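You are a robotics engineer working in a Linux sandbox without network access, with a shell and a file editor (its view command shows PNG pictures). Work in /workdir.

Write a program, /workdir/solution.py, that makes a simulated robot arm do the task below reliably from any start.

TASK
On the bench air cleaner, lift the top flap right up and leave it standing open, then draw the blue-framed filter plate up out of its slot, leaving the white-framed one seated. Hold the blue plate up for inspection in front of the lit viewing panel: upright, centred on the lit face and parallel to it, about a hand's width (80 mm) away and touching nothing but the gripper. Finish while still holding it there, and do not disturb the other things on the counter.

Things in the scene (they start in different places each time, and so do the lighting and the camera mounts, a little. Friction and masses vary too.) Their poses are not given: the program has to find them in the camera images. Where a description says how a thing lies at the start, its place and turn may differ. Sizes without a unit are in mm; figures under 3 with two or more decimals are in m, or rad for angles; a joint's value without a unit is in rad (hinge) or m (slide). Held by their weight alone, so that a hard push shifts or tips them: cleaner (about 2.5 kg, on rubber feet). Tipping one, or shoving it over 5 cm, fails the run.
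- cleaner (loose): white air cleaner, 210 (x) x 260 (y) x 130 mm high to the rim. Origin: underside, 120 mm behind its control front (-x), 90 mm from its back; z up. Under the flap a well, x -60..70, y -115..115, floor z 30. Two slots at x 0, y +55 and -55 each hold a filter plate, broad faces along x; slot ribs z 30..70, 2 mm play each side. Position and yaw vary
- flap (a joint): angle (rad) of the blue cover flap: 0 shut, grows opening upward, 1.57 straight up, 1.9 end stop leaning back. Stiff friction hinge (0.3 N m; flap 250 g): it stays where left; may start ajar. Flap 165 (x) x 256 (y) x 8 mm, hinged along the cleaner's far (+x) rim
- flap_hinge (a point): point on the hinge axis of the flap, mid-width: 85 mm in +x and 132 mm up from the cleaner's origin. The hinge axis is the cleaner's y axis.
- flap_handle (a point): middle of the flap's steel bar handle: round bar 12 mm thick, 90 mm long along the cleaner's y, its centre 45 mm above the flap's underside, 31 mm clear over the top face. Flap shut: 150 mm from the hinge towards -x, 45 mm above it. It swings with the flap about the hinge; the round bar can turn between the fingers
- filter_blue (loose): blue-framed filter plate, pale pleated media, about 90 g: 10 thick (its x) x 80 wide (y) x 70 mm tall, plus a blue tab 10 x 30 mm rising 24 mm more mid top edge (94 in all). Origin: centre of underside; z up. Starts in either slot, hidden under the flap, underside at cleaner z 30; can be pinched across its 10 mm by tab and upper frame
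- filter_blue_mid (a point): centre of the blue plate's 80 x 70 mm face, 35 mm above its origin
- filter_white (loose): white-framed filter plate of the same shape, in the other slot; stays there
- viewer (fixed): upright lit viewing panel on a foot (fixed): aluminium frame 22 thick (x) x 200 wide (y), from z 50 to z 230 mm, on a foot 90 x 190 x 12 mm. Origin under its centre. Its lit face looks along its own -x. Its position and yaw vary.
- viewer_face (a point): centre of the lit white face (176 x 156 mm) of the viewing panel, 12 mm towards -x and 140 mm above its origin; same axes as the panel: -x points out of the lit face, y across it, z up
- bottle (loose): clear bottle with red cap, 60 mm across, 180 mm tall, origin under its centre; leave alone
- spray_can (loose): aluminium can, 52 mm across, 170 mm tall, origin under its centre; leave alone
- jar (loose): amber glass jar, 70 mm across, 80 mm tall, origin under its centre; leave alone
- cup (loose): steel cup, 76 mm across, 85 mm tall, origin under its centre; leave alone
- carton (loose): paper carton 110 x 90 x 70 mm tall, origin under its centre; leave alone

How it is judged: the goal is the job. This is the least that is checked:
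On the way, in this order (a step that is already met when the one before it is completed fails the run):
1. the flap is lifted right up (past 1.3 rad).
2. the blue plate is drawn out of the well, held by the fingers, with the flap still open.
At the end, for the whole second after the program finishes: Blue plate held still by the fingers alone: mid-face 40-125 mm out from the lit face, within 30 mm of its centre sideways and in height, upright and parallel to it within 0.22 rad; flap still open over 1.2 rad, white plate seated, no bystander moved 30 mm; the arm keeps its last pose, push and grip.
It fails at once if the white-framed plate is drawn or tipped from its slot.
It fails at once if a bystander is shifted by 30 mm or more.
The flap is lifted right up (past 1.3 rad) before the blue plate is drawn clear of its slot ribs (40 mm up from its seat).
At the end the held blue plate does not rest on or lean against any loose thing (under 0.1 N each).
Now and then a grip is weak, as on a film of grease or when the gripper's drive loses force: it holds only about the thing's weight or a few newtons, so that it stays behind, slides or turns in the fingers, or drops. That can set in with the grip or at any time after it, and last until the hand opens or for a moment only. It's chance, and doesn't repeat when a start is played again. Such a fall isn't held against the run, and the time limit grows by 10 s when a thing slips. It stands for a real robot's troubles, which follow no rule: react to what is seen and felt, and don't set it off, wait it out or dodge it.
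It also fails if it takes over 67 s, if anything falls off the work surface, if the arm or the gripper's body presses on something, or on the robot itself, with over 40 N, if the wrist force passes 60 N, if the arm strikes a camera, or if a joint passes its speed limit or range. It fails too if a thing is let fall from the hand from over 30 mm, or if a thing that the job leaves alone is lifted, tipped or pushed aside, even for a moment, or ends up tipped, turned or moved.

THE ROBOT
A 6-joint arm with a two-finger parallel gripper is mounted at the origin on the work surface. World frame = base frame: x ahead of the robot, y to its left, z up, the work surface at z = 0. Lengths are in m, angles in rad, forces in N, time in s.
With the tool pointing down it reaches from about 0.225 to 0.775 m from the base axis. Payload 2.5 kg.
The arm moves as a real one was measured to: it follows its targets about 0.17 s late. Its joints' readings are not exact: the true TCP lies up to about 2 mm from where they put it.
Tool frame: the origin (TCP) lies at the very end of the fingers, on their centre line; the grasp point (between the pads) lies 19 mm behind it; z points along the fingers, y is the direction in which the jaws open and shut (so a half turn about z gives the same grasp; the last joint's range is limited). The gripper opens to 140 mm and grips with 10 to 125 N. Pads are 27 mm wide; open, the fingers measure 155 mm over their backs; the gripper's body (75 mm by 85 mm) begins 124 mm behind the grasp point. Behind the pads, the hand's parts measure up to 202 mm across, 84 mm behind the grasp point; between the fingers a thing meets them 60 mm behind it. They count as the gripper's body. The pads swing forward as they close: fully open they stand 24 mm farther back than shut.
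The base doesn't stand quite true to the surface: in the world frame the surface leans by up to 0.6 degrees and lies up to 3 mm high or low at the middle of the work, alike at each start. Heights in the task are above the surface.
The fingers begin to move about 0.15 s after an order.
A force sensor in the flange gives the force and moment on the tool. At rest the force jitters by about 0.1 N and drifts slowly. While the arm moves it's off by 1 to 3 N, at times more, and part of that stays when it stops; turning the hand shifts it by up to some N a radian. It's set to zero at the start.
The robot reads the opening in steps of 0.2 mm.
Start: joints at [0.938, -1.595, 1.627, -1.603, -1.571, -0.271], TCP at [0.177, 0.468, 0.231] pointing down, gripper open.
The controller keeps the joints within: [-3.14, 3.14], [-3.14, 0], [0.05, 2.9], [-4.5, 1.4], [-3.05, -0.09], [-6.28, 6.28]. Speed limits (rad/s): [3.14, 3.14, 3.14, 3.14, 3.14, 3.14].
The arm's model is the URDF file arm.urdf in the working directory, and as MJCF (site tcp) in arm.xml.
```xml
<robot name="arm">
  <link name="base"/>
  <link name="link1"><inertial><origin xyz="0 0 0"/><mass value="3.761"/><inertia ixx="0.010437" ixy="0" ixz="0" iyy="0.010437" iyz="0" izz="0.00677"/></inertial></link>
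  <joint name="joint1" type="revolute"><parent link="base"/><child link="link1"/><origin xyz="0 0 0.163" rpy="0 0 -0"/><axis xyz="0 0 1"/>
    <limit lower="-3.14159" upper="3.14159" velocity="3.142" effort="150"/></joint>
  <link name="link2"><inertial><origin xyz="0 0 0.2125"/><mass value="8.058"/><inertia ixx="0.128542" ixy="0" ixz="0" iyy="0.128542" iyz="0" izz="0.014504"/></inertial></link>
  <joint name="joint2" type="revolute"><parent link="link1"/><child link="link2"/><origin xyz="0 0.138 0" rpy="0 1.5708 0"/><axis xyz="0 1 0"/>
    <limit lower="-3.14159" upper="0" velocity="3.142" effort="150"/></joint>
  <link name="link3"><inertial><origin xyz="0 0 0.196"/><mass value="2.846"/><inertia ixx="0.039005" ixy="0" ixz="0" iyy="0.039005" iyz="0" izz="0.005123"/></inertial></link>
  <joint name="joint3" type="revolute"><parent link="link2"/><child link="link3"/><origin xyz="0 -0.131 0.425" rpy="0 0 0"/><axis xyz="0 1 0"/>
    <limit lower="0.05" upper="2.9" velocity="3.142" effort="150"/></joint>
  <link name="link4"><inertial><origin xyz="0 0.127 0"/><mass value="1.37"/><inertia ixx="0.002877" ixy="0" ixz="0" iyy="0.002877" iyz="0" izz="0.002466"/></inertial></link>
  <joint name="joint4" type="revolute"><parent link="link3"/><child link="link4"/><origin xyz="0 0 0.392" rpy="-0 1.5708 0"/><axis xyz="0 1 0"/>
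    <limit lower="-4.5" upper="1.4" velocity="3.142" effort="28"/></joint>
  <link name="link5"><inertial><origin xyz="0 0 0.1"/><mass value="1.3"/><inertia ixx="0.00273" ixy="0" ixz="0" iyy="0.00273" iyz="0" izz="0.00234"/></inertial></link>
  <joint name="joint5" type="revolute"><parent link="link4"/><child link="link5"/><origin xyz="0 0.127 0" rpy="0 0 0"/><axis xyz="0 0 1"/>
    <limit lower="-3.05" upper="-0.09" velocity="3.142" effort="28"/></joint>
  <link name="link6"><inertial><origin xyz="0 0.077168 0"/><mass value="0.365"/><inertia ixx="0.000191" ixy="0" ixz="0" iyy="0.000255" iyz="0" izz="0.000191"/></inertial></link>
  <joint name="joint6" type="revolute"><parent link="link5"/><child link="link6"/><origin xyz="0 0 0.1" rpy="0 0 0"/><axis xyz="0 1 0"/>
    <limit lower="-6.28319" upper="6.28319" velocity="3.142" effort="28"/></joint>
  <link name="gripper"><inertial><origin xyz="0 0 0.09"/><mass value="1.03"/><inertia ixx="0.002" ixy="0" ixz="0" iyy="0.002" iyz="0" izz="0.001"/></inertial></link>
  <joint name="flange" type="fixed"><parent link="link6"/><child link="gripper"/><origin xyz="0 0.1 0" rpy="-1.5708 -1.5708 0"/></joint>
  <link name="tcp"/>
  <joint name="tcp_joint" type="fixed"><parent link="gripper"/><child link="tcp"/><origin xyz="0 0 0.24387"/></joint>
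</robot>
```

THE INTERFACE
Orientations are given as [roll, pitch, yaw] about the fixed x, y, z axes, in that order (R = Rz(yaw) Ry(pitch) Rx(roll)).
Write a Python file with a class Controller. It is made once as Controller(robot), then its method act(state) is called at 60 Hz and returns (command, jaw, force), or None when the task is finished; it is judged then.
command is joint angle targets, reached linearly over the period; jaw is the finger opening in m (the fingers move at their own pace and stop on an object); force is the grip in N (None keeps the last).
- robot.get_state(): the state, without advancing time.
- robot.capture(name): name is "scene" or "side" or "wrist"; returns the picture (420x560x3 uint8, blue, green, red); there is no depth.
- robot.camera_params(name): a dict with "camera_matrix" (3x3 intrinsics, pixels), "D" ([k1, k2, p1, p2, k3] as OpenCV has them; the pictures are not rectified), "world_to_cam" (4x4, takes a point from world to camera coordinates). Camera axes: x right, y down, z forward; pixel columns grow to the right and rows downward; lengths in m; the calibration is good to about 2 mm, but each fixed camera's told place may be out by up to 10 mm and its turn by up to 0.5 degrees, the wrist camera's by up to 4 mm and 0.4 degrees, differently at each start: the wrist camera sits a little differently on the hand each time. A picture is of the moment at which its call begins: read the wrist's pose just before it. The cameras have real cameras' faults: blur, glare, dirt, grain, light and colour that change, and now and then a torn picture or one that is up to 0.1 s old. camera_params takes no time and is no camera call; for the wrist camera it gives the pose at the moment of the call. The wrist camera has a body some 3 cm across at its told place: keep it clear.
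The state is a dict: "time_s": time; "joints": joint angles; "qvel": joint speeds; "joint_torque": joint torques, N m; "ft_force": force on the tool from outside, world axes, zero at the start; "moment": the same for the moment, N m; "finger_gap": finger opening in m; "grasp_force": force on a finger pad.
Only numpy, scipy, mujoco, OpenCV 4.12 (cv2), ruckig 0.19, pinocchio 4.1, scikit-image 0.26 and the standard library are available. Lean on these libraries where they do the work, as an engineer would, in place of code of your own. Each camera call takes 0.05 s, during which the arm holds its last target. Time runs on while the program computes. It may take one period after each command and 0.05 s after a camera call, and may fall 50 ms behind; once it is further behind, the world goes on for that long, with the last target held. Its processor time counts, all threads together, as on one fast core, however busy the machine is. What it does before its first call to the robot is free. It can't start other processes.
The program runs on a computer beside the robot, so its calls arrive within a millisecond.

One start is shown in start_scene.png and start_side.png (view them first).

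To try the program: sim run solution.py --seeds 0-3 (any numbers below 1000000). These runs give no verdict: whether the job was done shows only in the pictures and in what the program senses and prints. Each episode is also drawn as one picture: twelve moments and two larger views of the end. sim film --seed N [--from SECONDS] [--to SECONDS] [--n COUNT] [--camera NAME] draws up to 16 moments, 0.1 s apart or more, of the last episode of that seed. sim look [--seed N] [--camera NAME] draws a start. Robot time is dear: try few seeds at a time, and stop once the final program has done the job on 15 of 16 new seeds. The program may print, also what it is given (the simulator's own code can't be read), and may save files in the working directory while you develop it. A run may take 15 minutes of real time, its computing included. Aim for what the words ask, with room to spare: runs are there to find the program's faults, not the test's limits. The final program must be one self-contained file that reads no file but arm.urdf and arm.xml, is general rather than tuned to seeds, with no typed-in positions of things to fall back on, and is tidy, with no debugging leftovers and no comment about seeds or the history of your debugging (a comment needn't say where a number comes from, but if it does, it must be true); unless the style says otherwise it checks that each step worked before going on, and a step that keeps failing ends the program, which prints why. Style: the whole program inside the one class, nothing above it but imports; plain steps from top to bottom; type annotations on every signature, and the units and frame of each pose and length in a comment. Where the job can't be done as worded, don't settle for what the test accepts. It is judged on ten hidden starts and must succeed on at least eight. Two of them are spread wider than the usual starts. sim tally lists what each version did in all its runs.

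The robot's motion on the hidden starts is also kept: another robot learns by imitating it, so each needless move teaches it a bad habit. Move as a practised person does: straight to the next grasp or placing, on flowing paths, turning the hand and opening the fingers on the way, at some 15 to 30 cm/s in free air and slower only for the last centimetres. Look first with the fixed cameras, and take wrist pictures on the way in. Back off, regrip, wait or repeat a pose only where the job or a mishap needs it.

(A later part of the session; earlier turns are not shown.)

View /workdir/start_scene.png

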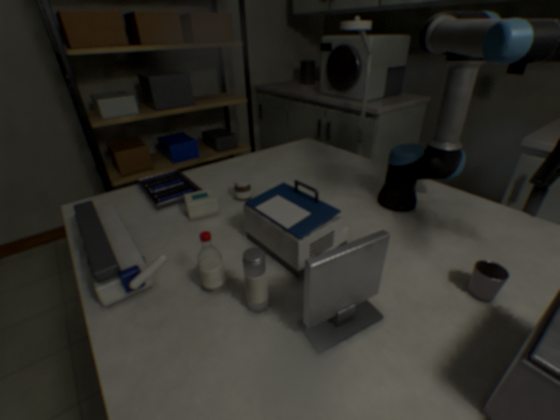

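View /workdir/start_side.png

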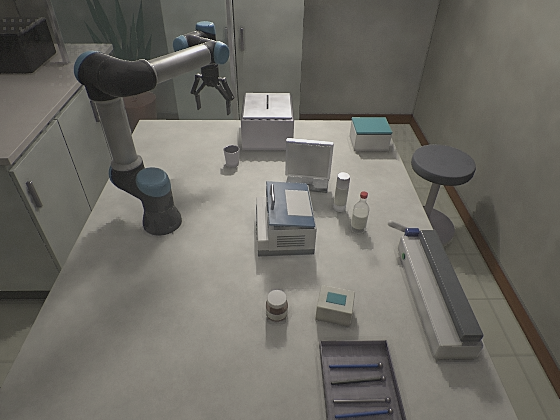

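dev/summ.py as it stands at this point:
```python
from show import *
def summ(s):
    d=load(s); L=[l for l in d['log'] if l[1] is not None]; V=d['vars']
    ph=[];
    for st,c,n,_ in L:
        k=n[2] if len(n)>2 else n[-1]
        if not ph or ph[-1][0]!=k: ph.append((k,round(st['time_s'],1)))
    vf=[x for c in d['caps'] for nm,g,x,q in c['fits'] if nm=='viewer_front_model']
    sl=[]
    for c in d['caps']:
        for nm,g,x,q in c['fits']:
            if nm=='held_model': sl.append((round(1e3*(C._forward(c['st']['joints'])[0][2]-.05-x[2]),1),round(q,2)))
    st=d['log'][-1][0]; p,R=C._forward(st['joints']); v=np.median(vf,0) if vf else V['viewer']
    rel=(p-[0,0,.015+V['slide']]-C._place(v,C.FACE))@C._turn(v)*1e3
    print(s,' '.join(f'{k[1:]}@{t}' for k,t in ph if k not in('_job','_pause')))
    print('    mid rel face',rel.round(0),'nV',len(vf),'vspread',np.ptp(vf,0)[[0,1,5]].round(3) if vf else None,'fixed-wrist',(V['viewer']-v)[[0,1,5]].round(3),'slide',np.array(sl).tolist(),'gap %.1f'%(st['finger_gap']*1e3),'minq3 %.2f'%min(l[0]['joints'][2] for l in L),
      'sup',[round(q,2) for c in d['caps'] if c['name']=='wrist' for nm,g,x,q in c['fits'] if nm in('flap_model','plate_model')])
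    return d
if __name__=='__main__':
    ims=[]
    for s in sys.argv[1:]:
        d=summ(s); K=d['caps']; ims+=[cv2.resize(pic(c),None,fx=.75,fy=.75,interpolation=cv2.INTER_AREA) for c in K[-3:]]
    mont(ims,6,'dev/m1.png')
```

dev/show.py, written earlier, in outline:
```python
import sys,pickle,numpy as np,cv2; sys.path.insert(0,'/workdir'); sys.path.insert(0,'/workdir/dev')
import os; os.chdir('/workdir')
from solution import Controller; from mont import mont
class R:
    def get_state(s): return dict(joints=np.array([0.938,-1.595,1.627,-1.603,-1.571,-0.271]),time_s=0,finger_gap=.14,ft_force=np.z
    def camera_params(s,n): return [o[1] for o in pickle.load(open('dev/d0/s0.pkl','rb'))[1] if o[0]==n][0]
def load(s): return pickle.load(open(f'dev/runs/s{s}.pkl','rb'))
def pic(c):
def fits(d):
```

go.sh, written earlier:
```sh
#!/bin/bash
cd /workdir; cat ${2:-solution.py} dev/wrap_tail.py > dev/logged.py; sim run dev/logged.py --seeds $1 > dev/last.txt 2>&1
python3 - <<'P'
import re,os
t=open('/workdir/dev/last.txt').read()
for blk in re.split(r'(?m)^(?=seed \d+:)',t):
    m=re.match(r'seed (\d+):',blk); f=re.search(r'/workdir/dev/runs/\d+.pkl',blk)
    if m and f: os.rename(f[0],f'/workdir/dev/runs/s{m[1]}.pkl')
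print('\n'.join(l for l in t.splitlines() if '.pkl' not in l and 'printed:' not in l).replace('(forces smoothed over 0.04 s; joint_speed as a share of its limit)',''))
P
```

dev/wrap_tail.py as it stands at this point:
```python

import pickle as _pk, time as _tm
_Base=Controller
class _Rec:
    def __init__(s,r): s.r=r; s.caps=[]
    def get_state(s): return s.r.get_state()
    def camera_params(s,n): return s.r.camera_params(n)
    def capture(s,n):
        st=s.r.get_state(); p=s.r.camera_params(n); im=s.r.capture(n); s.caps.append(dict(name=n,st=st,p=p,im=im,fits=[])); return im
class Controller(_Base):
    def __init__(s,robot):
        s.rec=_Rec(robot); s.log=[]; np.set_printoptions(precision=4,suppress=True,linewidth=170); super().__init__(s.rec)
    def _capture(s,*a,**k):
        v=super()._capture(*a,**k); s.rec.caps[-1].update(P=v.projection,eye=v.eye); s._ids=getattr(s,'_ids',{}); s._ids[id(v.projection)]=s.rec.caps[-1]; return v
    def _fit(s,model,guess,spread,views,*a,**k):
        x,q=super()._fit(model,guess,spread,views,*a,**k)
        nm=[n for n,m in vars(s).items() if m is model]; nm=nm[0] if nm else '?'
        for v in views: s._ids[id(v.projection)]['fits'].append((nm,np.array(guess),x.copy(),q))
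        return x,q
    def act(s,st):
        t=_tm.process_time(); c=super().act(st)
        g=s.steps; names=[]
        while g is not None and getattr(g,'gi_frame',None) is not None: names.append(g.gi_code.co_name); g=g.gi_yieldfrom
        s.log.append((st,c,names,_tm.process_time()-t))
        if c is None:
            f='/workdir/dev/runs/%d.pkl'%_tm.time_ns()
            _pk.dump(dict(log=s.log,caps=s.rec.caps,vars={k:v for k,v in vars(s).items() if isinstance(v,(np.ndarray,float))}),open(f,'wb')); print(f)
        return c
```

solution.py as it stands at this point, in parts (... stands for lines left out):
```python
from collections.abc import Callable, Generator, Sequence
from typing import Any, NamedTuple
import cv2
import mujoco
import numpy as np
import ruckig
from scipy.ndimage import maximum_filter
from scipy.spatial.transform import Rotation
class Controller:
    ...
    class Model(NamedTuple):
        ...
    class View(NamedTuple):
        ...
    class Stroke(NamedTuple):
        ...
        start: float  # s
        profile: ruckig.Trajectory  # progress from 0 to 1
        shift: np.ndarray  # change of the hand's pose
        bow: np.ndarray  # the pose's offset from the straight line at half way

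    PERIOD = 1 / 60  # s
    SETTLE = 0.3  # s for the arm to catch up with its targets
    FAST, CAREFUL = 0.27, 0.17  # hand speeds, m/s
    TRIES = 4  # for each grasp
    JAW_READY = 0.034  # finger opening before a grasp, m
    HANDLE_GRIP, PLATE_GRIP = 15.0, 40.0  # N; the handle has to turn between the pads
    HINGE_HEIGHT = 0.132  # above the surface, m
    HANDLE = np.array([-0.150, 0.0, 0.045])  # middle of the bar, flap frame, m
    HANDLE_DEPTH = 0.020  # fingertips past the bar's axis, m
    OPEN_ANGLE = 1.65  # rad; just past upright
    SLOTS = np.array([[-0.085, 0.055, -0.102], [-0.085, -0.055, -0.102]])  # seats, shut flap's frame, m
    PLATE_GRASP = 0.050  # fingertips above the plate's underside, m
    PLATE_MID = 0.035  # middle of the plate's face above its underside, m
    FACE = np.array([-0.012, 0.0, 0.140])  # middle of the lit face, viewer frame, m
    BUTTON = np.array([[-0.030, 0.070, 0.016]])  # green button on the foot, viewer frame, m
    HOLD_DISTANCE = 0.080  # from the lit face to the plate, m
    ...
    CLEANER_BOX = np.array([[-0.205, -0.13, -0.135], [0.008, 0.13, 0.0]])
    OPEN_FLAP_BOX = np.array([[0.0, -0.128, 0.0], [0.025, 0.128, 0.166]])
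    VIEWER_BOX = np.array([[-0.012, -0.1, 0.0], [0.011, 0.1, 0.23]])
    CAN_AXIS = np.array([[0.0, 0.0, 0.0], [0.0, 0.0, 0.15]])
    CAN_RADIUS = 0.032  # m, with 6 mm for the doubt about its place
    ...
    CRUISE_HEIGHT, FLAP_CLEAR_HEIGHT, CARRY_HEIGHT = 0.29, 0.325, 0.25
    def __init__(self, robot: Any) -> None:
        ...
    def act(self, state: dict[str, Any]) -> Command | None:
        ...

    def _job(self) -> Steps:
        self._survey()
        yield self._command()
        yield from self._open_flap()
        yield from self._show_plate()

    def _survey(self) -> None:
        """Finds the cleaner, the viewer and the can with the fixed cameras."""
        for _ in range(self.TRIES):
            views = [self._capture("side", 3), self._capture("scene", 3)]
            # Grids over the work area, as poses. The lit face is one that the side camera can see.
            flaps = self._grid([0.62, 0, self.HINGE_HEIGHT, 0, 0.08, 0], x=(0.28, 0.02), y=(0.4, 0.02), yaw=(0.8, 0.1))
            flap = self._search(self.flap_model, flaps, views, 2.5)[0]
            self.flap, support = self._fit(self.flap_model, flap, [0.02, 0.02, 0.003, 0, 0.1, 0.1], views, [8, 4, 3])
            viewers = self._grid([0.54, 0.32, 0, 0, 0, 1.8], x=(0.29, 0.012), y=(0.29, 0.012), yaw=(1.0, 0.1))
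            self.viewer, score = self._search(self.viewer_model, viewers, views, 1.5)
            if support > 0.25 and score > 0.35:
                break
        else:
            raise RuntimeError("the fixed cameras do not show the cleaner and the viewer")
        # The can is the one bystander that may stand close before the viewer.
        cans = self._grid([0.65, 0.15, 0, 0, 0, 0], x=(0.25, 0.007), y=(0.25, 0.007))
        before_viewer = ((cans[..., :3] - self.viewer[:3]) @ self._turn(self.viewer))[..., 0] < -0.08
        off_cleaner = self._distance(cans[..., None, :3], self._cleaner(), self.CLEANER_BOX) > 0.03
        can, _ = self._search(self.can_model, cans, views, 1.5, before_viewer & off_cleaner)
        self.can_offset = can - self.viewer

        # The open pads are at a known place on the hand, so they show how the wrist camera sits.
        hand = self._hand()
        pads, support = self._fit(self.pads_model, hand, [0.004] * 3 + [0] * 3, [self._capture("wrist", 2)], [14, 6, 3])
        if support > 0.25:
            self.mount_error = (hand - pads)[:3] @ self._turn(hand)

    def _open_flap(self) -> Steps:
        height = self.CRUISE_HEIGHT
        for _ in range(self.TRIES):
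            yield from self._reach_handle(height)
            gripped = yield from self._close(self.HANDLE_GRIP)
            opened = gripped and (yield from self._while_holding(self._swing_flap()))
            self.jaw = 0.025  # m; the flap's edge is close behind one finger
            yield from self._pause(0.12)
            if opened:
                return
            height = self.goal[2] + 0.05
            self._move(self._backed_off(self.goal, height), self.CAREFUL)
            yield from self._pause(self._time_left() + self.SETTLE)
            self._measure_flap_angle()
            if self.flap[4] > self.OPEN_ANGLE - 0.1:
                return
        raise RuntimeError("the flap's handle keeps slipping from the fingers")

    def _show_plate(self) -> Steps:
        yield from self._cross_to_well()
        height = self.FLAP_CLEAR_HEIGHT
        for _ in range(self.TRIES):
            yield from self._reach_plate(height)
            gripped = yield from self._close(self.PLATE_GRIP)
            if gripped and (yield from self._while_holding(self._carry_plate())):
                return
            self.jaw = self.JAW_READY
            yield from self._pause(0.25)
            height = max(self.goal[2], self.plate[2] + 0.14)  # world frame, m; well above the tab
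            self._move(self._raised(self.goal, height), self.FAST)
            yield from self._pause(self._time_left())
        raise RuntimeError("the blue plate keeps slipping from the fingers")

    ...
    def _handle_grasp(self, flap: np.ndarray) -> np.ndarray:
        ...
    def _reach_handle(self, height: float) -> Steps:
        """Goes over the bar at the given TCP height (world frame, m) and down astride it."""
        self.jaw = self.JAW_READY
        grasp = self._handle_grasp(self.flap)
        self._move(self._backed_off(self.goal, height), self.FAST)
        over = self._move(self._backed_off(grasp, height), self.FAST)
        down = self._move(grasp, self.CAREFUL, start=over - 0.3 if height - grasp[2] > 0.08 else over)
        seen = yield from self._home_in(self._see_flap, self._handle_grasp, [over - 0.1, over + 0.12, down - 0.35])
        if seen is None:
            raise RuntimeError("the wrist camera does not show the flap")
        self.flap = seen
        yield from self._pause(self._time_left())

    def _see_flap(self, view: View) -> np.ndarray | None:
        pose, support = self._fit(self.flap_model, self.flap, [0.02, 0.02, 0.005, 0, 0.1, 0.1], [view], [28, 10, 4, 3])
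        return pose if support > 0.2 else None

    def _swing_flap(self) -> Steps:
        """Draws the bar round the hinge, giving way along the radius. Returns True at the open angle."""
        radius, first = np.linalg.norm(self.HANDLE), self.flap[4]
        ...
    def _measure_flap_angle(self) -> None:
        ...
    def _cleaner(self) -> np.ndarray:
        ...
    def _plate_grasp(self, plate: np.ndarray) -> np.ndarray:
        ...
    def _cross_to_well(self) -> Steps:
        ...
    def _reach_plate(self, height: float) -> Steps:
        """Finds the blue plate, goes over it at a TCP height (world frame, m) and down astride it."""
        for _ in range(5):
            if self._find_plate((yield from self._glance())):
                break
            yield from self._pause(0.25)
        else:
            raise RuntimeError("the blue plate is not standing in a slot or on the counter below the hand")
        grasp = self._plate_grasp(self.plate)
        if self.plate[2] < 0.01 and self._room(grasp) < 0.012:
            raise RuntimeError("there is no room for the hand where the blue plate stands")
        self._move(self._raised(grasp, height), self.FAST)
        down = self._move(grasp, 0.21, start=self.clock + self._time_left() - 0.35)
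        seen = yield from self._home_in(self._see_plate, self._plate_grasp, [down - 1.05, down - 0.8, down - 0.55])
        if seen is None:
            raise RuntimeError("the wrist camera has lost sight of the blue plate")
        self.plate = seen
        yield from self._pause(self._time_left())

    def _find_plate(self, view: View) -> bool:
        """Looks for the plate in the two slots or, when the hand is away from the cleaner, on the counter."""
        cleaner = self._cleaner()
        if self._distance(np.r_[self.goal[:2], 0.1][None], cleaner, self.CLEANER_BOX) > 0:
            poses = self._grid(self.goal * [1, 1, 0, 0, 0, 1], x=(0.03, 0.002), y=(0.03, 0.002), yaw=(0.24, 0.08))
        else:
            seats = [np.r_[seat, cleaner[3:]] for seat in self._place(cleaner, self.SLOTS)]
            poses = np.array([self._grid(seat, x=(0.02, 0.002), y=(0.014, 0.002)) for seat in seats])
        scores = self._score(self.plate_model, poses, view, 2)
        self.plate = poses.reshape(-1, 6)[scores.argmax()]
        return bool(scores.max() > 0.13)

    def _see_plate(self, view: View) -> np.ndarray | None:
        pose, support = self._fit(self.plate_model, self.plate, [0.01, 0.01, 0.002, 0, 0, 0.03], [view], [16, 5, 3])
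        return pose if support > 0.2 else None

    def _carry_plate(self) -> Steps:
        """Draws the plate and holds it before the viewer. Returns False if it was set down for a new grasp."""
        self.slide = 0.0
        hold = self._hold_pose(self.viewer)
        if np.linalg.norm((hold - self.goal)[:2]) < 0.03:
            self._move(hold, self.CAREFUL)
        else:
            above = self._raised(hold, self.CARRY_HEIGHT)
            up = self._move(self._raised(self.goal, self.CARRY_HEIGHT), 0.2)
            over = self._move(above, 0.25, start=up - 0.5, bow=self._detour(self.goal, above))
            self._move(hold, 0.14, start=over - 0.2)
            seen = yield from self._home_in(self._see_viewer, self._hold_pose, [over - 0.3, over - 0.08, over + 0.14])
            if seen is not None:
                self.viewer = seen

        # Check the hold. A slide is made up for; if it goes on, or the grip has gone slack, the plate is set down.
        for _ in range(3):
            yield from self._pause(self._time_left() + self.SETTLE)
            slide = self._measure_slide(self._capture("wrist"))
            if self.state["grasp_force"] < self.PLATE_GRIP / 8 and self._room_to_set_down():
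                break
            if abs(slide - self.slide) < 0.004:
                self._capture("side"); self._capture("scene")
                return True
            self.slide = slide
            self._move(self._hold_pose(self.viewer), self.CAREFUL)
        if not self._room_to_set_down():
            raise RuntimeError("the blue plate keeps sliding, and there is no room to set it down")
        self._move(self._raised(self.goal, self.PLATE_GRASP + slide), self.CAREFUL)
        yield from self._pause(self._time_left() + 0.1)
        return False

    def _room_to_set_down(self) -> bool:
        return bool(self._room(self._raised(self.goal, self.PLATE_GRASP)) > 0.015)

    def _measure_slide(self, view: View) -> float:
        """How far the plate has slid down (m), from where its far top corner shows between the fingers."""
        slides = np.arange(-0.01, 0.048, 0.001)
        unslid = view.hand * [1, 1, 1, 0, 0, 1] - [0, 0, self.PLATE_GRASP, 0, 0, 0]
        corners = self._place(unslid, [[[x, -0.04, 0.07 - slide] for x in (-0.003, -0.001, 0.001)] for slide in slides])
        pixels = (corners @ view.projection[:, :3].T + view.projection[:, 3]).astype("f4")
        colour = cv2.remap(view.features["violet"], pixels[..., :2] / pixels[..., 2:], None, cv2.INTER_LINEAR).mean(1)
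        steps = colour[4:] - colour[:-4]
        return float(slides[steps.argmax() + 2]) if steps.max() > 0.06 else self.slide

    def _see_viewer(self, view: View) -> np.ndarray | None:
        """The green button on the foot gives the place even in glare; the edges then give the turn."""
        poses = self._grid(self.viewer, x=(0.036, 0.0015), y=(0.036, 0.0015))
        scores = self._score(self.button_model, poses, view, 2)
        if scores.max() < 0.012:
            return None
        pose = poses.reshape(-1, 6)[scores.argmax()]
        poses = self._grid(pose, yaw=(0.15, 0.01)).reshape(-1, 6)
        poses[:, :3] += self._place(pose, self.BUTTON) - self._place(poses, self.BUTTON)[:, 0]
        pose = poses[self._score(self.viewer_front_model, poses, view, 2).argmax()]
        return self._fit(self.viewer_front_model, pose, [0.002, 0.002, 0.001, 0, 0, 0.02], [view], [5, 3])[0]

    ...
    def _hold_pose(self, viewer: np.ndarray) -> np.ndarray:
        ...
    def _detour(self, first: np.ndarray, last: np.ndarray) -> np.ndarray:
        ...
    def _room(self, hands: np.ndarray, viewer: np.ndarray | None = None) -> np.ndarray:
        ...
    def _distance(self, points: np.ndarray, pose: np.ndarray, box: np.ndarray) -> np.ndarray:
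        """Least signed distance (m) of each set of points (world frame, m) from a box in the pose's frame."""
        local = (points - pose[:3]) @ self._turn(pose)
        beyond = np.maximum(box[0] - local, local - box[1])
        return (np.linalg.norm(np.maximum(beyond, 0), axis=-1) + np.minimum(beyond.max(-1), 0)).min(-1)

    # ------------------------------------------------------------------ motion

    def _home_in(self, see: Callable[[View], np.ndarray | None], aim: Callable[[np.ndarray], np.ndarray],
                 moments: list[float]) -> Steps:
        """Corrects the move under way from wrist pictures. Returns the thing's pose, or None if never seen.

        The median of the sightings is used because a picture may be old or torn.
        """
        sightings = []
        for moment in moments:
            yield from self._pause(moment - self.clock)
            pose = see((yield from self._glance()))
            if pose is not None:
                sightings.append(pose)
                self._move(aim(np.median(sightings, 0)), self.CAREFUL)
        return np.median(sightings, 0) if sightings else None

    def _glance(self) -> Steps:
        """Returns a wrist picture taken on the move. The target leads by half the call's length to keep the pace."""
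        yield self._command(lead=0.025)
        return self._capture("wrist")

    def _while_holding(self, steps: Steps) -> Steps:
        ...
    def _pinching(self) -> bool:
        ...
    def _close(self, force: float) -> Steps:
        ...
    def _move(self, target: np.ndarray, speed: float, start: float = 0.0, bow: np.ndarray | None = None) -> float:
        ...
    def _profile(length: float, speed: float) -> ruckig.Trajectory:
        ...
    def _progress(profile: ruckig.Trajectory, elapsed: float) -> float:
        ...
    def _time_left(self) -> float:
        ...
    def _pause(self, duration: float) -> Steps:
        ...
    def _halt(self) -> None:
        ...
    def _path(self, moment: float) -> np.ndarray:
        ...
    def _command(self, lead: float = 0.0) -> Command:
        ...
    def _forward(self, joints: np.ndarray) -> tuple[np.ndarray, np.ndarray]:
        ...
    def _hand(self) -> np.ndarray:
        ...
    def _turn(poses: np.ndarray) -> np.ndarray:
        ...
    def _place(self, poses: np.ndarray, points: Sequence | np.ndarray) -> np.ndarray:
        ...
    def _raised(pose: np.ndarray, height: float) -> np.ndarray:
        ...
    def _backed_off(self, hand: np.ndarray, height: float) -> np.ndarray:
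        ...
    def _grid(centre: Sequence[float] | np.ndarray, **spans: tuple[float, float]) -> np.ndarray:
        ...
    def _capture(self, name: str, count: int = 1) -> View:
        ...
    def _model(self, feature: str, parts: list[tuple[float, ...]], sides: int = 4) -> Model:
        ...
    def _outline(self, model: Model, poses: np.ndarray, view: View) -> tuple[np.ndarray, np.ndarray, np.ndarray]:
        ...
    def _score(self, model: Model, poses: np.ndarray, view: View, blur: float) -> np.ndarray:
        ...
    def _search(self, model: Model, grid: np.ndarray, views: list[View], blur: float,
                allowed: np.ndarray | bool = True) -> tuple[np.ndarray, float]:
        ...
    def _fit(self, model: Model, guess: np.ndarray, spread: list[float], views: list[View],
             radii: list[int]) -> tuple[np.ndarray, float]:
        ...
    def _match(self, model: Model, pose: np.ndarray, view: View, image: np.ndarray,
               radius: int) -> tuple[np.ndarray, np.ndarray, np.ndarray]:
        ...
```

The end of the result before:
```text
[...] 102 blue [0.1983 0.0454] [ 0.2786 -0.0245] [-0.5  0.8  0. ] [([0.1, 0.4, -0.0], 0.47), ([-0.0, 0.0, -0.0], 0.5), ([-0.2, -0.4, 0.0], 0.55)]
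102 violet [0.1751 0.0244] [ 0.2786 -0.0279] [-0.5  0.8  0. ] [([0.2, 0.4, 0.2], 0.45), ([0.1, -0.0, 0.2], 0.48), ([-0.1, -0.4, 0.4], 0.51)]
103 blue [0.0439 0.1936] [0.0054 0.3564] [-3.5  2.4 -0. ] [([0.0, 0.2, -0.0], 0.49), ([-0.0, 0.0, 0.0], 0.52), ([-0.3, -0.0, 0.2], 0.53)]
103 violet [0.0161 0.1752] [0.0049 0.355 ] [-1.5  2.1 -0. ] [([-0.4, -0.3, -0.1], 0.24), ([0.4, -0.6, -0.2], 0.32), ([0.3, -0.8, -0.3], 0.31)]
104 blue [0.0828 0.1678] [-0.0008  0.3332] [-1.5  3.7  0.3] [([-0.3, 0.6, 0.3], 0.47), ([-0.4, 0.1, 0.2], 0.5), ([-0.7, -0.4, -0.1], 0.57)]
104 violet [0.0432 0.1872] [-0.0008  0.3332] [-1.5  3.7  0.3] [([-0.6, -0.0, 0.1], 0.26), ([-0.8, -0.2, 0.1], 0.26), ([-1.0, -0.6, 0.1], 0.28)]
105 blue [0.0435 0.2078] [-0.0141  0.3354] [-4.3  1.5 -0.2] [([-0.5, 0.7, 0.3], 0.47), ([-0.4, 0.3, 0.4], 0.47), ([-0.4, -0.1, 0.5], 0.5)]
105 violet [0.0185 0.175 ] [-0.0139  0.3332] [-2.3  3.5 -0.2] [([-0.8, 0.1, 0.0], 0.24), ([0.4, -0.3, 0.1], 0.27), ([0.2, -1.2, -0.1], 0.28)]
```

```bash
cd /workdir; python3 - <<'E'
s=open('solution.py').read()
def rep(a,b):
    global s
    assert a in s,a
    s=s.replace(a,b)
rep("scores = self._score(self.plate_model, poses, view, 2)",'scores = self._score(self.plate_model._replace(feature="violet"), poses, view, 2)')
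rep("scores.max() > 0.13","scores.max() > 0.1")
rep("abs(slide - self.slide) < 0.004","abs(slide - self.slide) < 0.0045")
rep("return float(slides[steps.argmax() + 2]) if","return max(slides[steps.argmax() + 2], 0.0) if")
rep("self.PLATE_GRASP + slide), self.CAREFUL)","self.PLATE_GRASP + slide + 0.002), self.CAREFUL)")
open('solution.py','w').write(s)
E
cat > dev/inj1.py <<'E'

_Clean=Controller
class Controller(_Clean):
    def act(s,st):
        F=s.__dict__.setdefault('_f',{}); t=st['time_s']
        g=s.steps; n=[]
        while g is not None and getattr(g,'gi_frame',None) is not None: n.append(g.gi_code.co_name); g=g.gi_yieldfrom
        if '_while_holding' in n: F.setdefault('h' if '_open_flap' in n else 'p',t)
        if 'p' in F and t>F['p']+3 and s.goal[2]>.14 and s.goal[2]<.17 and not s.strokes and '_while_holding' in n: F.setdefault('s',t)
        if 's' in F and t<F['s']+.6: st=dict(st,grasp_force=1.)
        c=super().act(st)
        if c is None: return c
        if 'h' in F and F['h']+.3<t<F['h']+.65 and c[1]==0: c=(c[0],.0135,c[2])
        if 'p' in F and t<F['p']+.5 and c[1]==0: c=(c[0],.012,c[2])
        return c
E
cat > dev/inj2.py <<'E'

_Clean=Controller
class Controller(_Clean):
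    def _plate_grasp(s,p):
        g=super()._plate_grasp(p); g[3]=-.2; return g
E
sed -i 's/_Base=Controller/_Base=Controller/' dev/wrap_tail.py
cat solution.py dev/inj1.py > dev/i1.py; cat solution.py dev/inj2.py > dev/i2.py; dev/go.sh 106 dev/i1.py; dev/go.sh 65 dev/i2.py; python3 dev/summ.py 65 106; python3 dev/show.py 106
```

View /workdir/dev/m1.png

```text
seed 106: ran (21.81 s, 0.21 s of it while the program computed)
  peaks : {'wrist_N': 18.75, 'joint_speed': 0.3}
seed 106 drawn, picture: /workdir/pics/film_41_106.png
1 run
seed 65: ran (15.22 s, 0.21 s of it while the program computed)
  peaks : {'wrist_N': 11.61, 'joint_speed': 0.44}
seed 65 drawn, picture: /workdir/pics/film_42_65.png
1 run
65 reach_handle@0.6 close@4.4 while_holding@4.6 cross_to_well@6.8 reach_plate@7.5 close@9.5 while_holding@9.7
    mid rel face [-74.   4.   0.] nV 3 vspread [0.001 0.001 0.004] fixed-wrist [0. 0. 0.] slide [] gap 9.0 minq3 0.71 sup [0.66, 0.54, 0.49, 0.49, 0.53, 0.52]
106 reach_handle@0.6 close@4.2 while_holding@4.5 cross_to_well@6.6 reach_plate@7.3 close@9.3 while_holding@9.5 reach_plate@10.6 close@11.5 while_holding@11.8 reach_plate@17.8 close@18.8 while_holding@19.1
    mid rel face [-80.   0.  -0.] nV 3 vspread [0.    0.002 0.014] fixed-wrist [0. 0. 0.] slide [] gap 9.0 minq3 1.00 sup [0.63, 0.51, 0.5, 0.48, 0.49, 0.55, 0.54, 0.55, 0.55, 0.51, 0.49, 0.51]
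0.10 side flap_model [ 0.5708 -0.1003  0.133   0.     -0.0061 -0.0067] 0.62
0.25 scene flap_model [ 0.5708 -0.1003  0.133   0.     -0.0061 -0.0067] 0.62
0.56 wrist pads_model [ 0.1759  0.4673  0.2329  0.     -0.     -0.3618] 0.52
3.31 wrist flap_model [ 0.5724 -0.089   0.1294  0.     -0.0344 -0.0321] 0.63
3.52 wrist flap_model [ 0.5721 -0.0867  0.1302  0.     -0.0059 -0.0258] 0.51
3.89 wrist flap_model [ 0.5725 -0.0872  0.1301  0.     -0.0183 -0.0284] 0.50
8.24 wrist plate_model [ 0.4861 -0.1399  0.0281  0.      0.     -0.0275] 0.48
8.49 wrist plate_model [ 0.4886 -0.1403  0.028   0.      0.     -0.0279] 0.49
8.74 wrist plate_model [ 0.486  -0.1406  0.0279  0.      0.     -0.033 ] 0.55
10.68 wrist plate_model [ 0.4856 -0.1404  0.0278  0.      0.     -0.0271] 0.54
10.76 wrist plate_model [ 0.4857 -0.1404  0.0278  0.      0.     -0.0267] 0.55
10.97 wrist plate_model [ 0.4856 -0.1405  0.0278  0.      0.     -0.0265] 0.55
14.24 wrist viewer_front_model [ 0.5857  0.3502 -0.      0.      0.      1.4204] 0.15
14.46 wrist viewer_front_model [ 0.5857  0.3512 -0.0004  0.      0.      1.4182] 0.29
14.69 wrist viewer_front_model [ 0.5859  0.3521 -0.0001  0.      0.      1.4326] 0.35
17.93 wrist plate_model [0.5688 0.2602 0.0001 0.     0.     1.4232] 0.51
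18.04 wrist plate_model [ 0.5688  0.2595 -0.0001  0.      0.      1.4206] 0.49
18.29 wrist plate_model [0.5689 0.2602 0.0001 0.     0.     1.4249] 0.51
```

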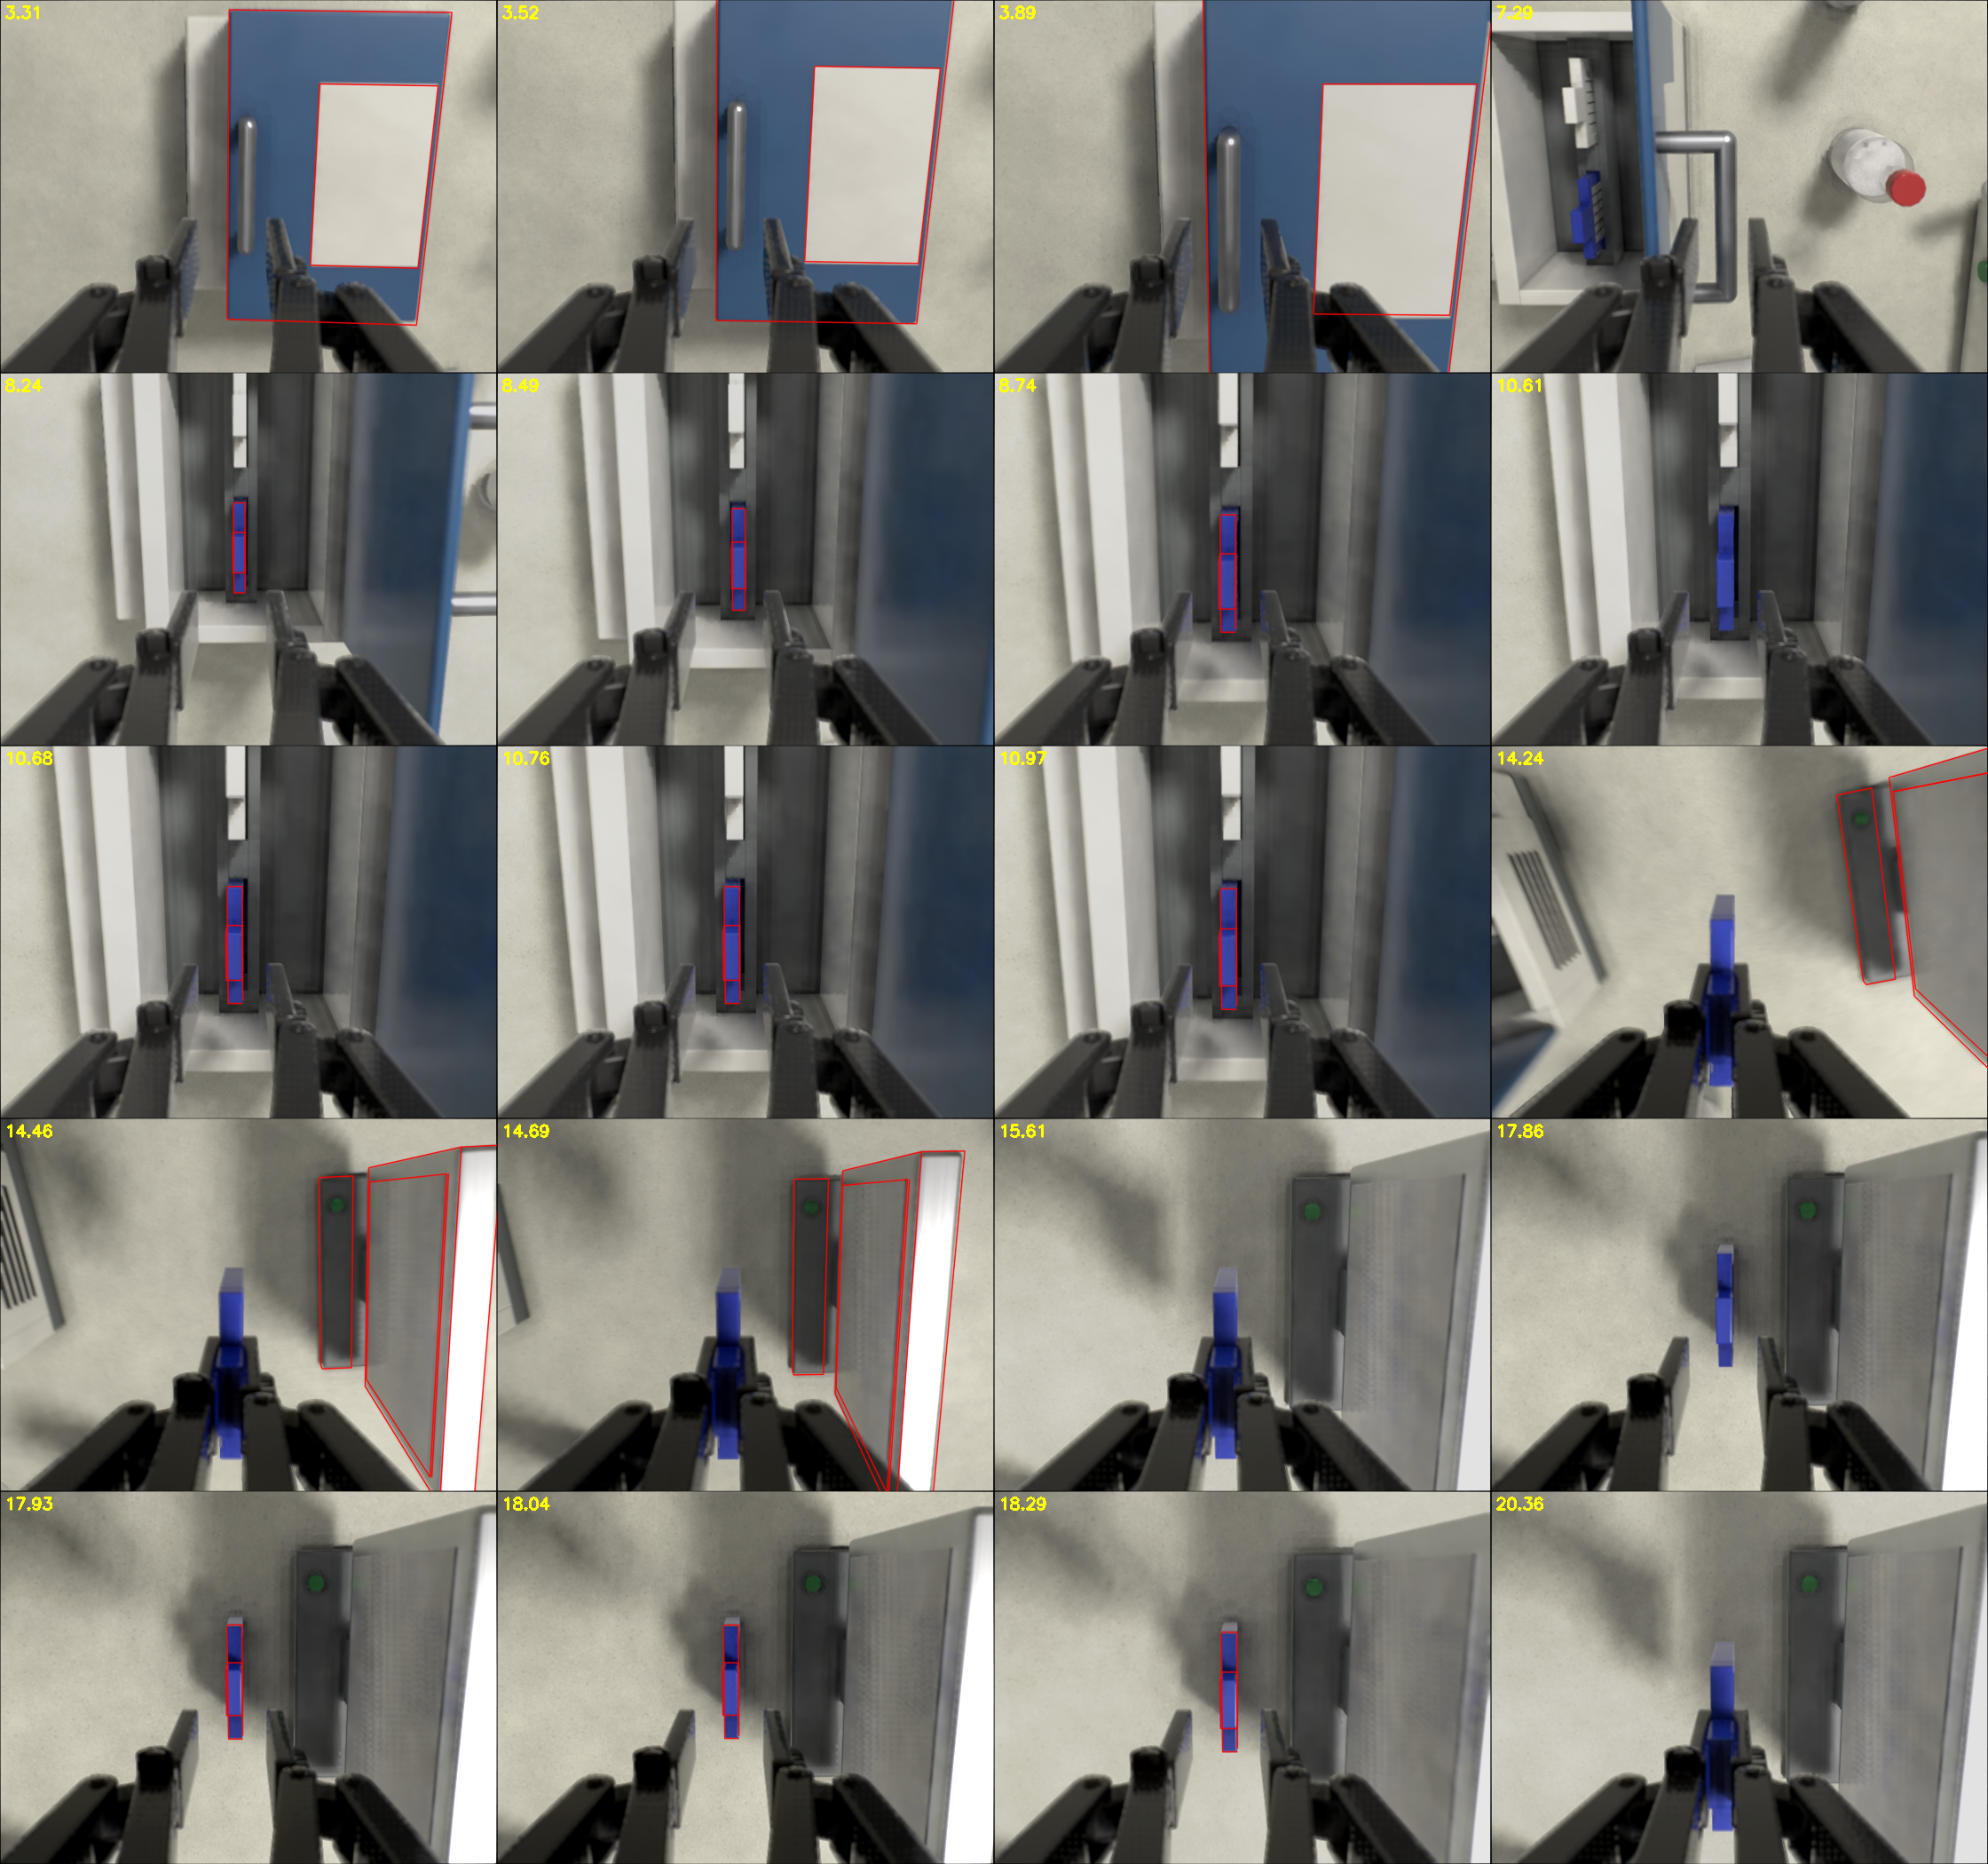

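```bash
cd /workdir; python3 - <<'E'
s=open('solution.py').read()
def sub(a,b,new):
    global s
    i=s.index(a); j=s.index(b,i); s=s[:i]+new+s[j:]
def rep(a,b):
    global s
    assert a in s,a
    s=s.replace(a,b)
rep('''                self._capture("side"); self._capture("scene")\n''','')
sub('''    def _survey(''','''    def _open_flap(''','''    def _survey(self) -> None:
        """Finds the cleaner, the viewer and the can with the fixed cameras."""
        # Search grids over the work area (world frame; m, rad). The cleaner's front is on the robot's side,
        # and the lit face is the one that the side camera can see.
        flaps = self._grid([0.62, 0, self.HINGE_HEIGHT, 0, 0.15, 0],
                           x=(0.28, 0.02), y=(0.4, 0.02), pitch=(0.15, 0.15), yaw=(0.8, 0.1))
        viewers = self._grid([0.54, 0.32, 0, 0, 0, 1.8], x=(0.29, 0.012), y=(0.29, 0.012), yaw=(1.0, 0.1))
        cans = self._grid([0.65, 0.15, 0, 0, 0, 0], x=(0.25, 0.007), y=(0.25, 0.007))
        for _ in range(self.TRIES):
            views = [self._capture("side", 3), self._capture("scene", 3)]
            flap, _ = self._search(self.flap_model, flaps, views, 2.5)
            self.flap, support = self._fit(self.flap_model, flap, [0.02, 0.02, 0.003, 0, 0.1, 0.1], views, [8, 4, 3])
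            self.viewer, score = self._search(self.viewer_model, viewers, views, 1.5)
            if support > 0.25 and score > 0.35:
                break
        else:
            raise RuntimeError("the fixed cameras do not show the cleaner and the viewer")

        # The can is the tall bystander that may stand close before the viewer.
        before_viewer = ((cans[..., :3] - self.viewer[:3]) @ self._turn(self.viewer))[..., 0] < -0.08  # viewer frame, m
        off_cleaner = self._distance(cans[..., None, :3], self._cleaner(), self.CLEANER_BOX) > 0.03  # m
        can, _ = self._search(self.can_model, cans, views, 1.5, before_viewer & off_cleaner)
        self.can_offset = can - self.viewer

    def _calibrate_wrist_camera(self) -> None:
        """The open pads are at a known place on the hand, so they show how the camera sits."""
        view = self._capture("wrist", 2)
        pads, support = self._fit(self.pads_model, view.hand, [0.004, 0.004, 0.004, 0, 0, 0], [view], [14, 6, 3])
        if support > 0.25:
            self.mount_error = (view.hand - pads)[:3] @ self._turn(view.hand)

''')
rep('''        self._survey()
        yield self._command()
''','''        self._survey()
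        self._calibrate_wrist_camera()
        yield self._command()
''')
rep('''        seen = yield from self._home_in(self._see_flap, self._handle_grasp, [over - 0.1, over + 0.12, down - 0.35])''','''        moments = [over - 0.1, over + 0.12, down - 0.35]
        seen = yield from self._home_in(self.flap, self._see_flap, self._handle_grasp, moments)''')
rep('''    def _see_flap(self, view: View) -> np.ndarray | None:
        pose, support = self._fit(self.flap_model, self.flap,''','''    def _see_flap(self, view: View, guess: np.ndarray) -> np.ndarray | None:
        pose, support = self._fit(self.flap_model, guess,''')
rep('''        seen = yield from self._home_in(self._see_plate, self._plate_grasp, [down - 1.05, down - 0.8, down - 0.55])''','''        moments = [down - 1.05, down - 0.8, down - 0.55]
        seen = yield from self._home_in(self.plate, self._see_plate, self._plate_grasp, moments)''')
rep('''    def _see_plate(self, view: View) -> np.ndarray | None:
        pose, support = self._fit(self.plate_model, self.plate,''','''    def _see_plate(self, view: View, guess: np.ndarray) -> np.ndarray | None:
        pose, support = self._fit(self.plate_model, guess,''')
rep('''    def _see_viewer(self, view: View) ->''','''    def _see_viewer(self, view: View, guess: np.ndarray) ->''')
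rep('''self._grid(self.viewer, x=(0.036''','''self._grid(guess, x=(0.036''')
sub('''    def _carry_plate(''','''    def _room_to_set_down(''','''    def _carry_plate(self) -> Steps:
        """Draws the plate up and brings it before the viewer. Returns whether it is held still there."""
        self.slide = 0.0
        hold = self._hold_pose(self.viewer)
        if np.linalg.norm((hold - self.goal)[:2]) < 0.03:  # m; it was standing right below
            self._move(hold, self.CAREFUL)
        else:
            above = self._raised(hold, self.CARRY_HEIGHT)
            up = self._move(self._raised(self.goal, self.CARRY_HEIGHT), self.UP_DOWN)
            over = self._move(above, self.FAST, start=up - 0.5, bow=self._detour(self.goal, above))
            self._move(hold, self.CAREFUL, start=over - 0.2)
            moments = [over - 0.3, over - 0.1, over + 0.1]
            seen = yield from self._home_in(self.viewer, self._see_viewer, self._hold_pose, moments)
            if seen is not None:  # otherwise the fixed cameras' coarser sighting stands
                self.viewer = seen
        return (yield from self._check_hold())

    def _check_hold(self) -> Steps:
        """Makes up for a slide in the fingers. If it goes on, or the grip is slack, sets the plate down for a regrip."""
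        for _ in range(3):
            yield from self._pause(self._time_left() + self.SETTLE)
            allowed_for, self.slide = self.slide, self._measure_slide(self._capture("wrist"))
            if self.state["grasp_force"] < self.PLATE_GRIP / 8 and self._room_to_set_down():
                break
            if abs(self.slide - allowed_for) < 0.0045:  # m
                return True
            self._move(self._hold_pose(self.viewer), self.CAREFUL)
        if not self._room_to_set_down():
            raise RuntimeError("the blue plate keeps sliding, and there is no room to set it down")
        self._move(self._raised(self.goal, self.PLATE_GRASP + self.slide + 0.002), self.CAREFUL)  # 2 mm to spare
        yield from self._pause(self._time_left() + 0.1)
        return False

''')
rep("self._move(grasp, 0.21,","self._move(grasp, self.UP_DOWN,")
rep("FAST, CAREFUL = 0.27, 0.17  # hand speeds, m/s","FAST, UP_DOWN, CAREFUL = 0.27, 0.21, 0.17  # hand speeds in free air, in the well, and near things, m/s")
sub('''    def _home_in(''','''    def _glance(''','''    def _home_in(self, guess: np.ndarray, see: Callable[[View, np.ndarray], np.ndarray | None],
                 aim: Callable[[np.ndarray], np.ndarray], moments: list[float]) -> Steps:
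        """Corrects the move under way from wrist pictures. Returns the thing's pose, or None if never seen.

        `see` finds the thing's pose near a guess and `aim` gives the hand's pose for it.
        The median of the sightings is used because a picture may be old or torn.
        """
        sightings = []
        for moment in moments:
            yield from self._pause(moment - self.clock)
            pose = see((yield from self._glance()), guess)
            if pose is not None:
                sightings.append(pose)
                guess = np.median(sightings, 0)
                self._move(aim(guess), self.CAREFUL)
        return guess if sightings else None

''')
open('solution.py','w').write(s)
w=open('dev/wrap_tail.py').read()
w=w.replace("        if c is None:\n","        if c is None:\n            for n in ('side','scene'): s._capture(n)\n")
open('dev/wrap_tail.py','w').write(w)
E
cat > dev/inj1.py <<'E'

_Clean=Controller
class Controller(_Clean):
    def _swing_flap(s):
        s._n=getattr(s,'_n',0)+1; s._t=s.state['time_s']; s._on=True
        return (yield from super()._swing_flap())
    def act(s,st):
        n=getattr(s,'_n',0); t=st['time_s']-getattr(s,'_t',0)
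        if n==2 and .85<t<.9: st=dict(st,finger_gap=.003)
        if n==3 and .3<t<.35: st=dict(st,finger_gap=.003)
        c=super().act(st)
        if c is not None and n==1 and t<.5 and c[1]==0: c=(c[0],.0155,c[2])
        return c
E
cat solution.py dev/inj1.py > dev/i1.py; dev/go.sh 107 dev/i1.py; python3 dev/summ.py 107; python3 dev/show.py 107; python3 - <<'E'
import sys; sys.path.insert(0,'dev')
from show import *
d=load(107); mont([pic(c) for c in d['caps'] if c['name']=='wrist' and any(f[0]=='flap_model' for f in c['fits'])],3,'dev/m1.png')
E
```

View /workdir/dev/m1.png

```text
seed 107: ran (15.12 s, 0.28 s of it while the program computed)
  peaks : {'wrist_N': 17.48, 'joint_speed': 0.32}
seed 107 drawn, picture: /workdir/pics/film_43_107.png
1 run
107 reach_handle@0.7 close@4.7 while_holding@5.0 cross_to_well@7.1 reach_plate@7.7 close@9.7 while_holding@10.0
    mid rel face [-80.   0.   0.] nV 3 vspread [0.001 0.    0.008] fixed-wrist [0. 0. 0.] slide [] gap 9.2 minq3 0.84 sup [0.63, 0.66, 0.49, 0.48, 0.49, 0.35]
0.10 side flap_model [ 0.5905 -0.1816  0.1307  0.     -0.02    0.1288] 0.44
0.25 scene flap_model [ 0.5905 -0.1816  0.1307  0.     -0.02    0.1288] 0.44
0.63 wrist pads_model [ 0.1768  0.4671  0.2302  0.     -0.     -0.3618] 0.48
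3.75 wrist flap_model [ 0.5949 -0.1791  0.1295  0.     -0.0048  0.1099] 0.63
3.98 wrist flap_model [ 0.5947 -0.1783  0.1297  0.      0.0162  0.1116] 0.66
4.37 wrist flap_model [ 0.5948 -0.178   0.1304  0.      0.0073  0.1127] 0.49
8.70 wrist plate_model [ 0.5274 -0.2422  0.0278  0.      0.      0.1124] 0.48
8.95 wrist plate_model [ 0.5255 -0.2429  0.0276  0.      0.      0.1128] 0.49
9.20 wrist plate_model [ 0.5279 -0.2432  0.0277  0.      0.      0.1181] 0.35
12.38 wrist viewer_front_model [0.5408 0.2269 0.0001 0.     0.     2.2643] 0.20
12.58 wrist viewer_front_model [0.5399 0.2272 0.0001 0.     0.     2.2698] 0.33
12.78 wrist viewer_front_model [0.5393 0.2272 0.     0.     0.     2.2727] 0.33
```

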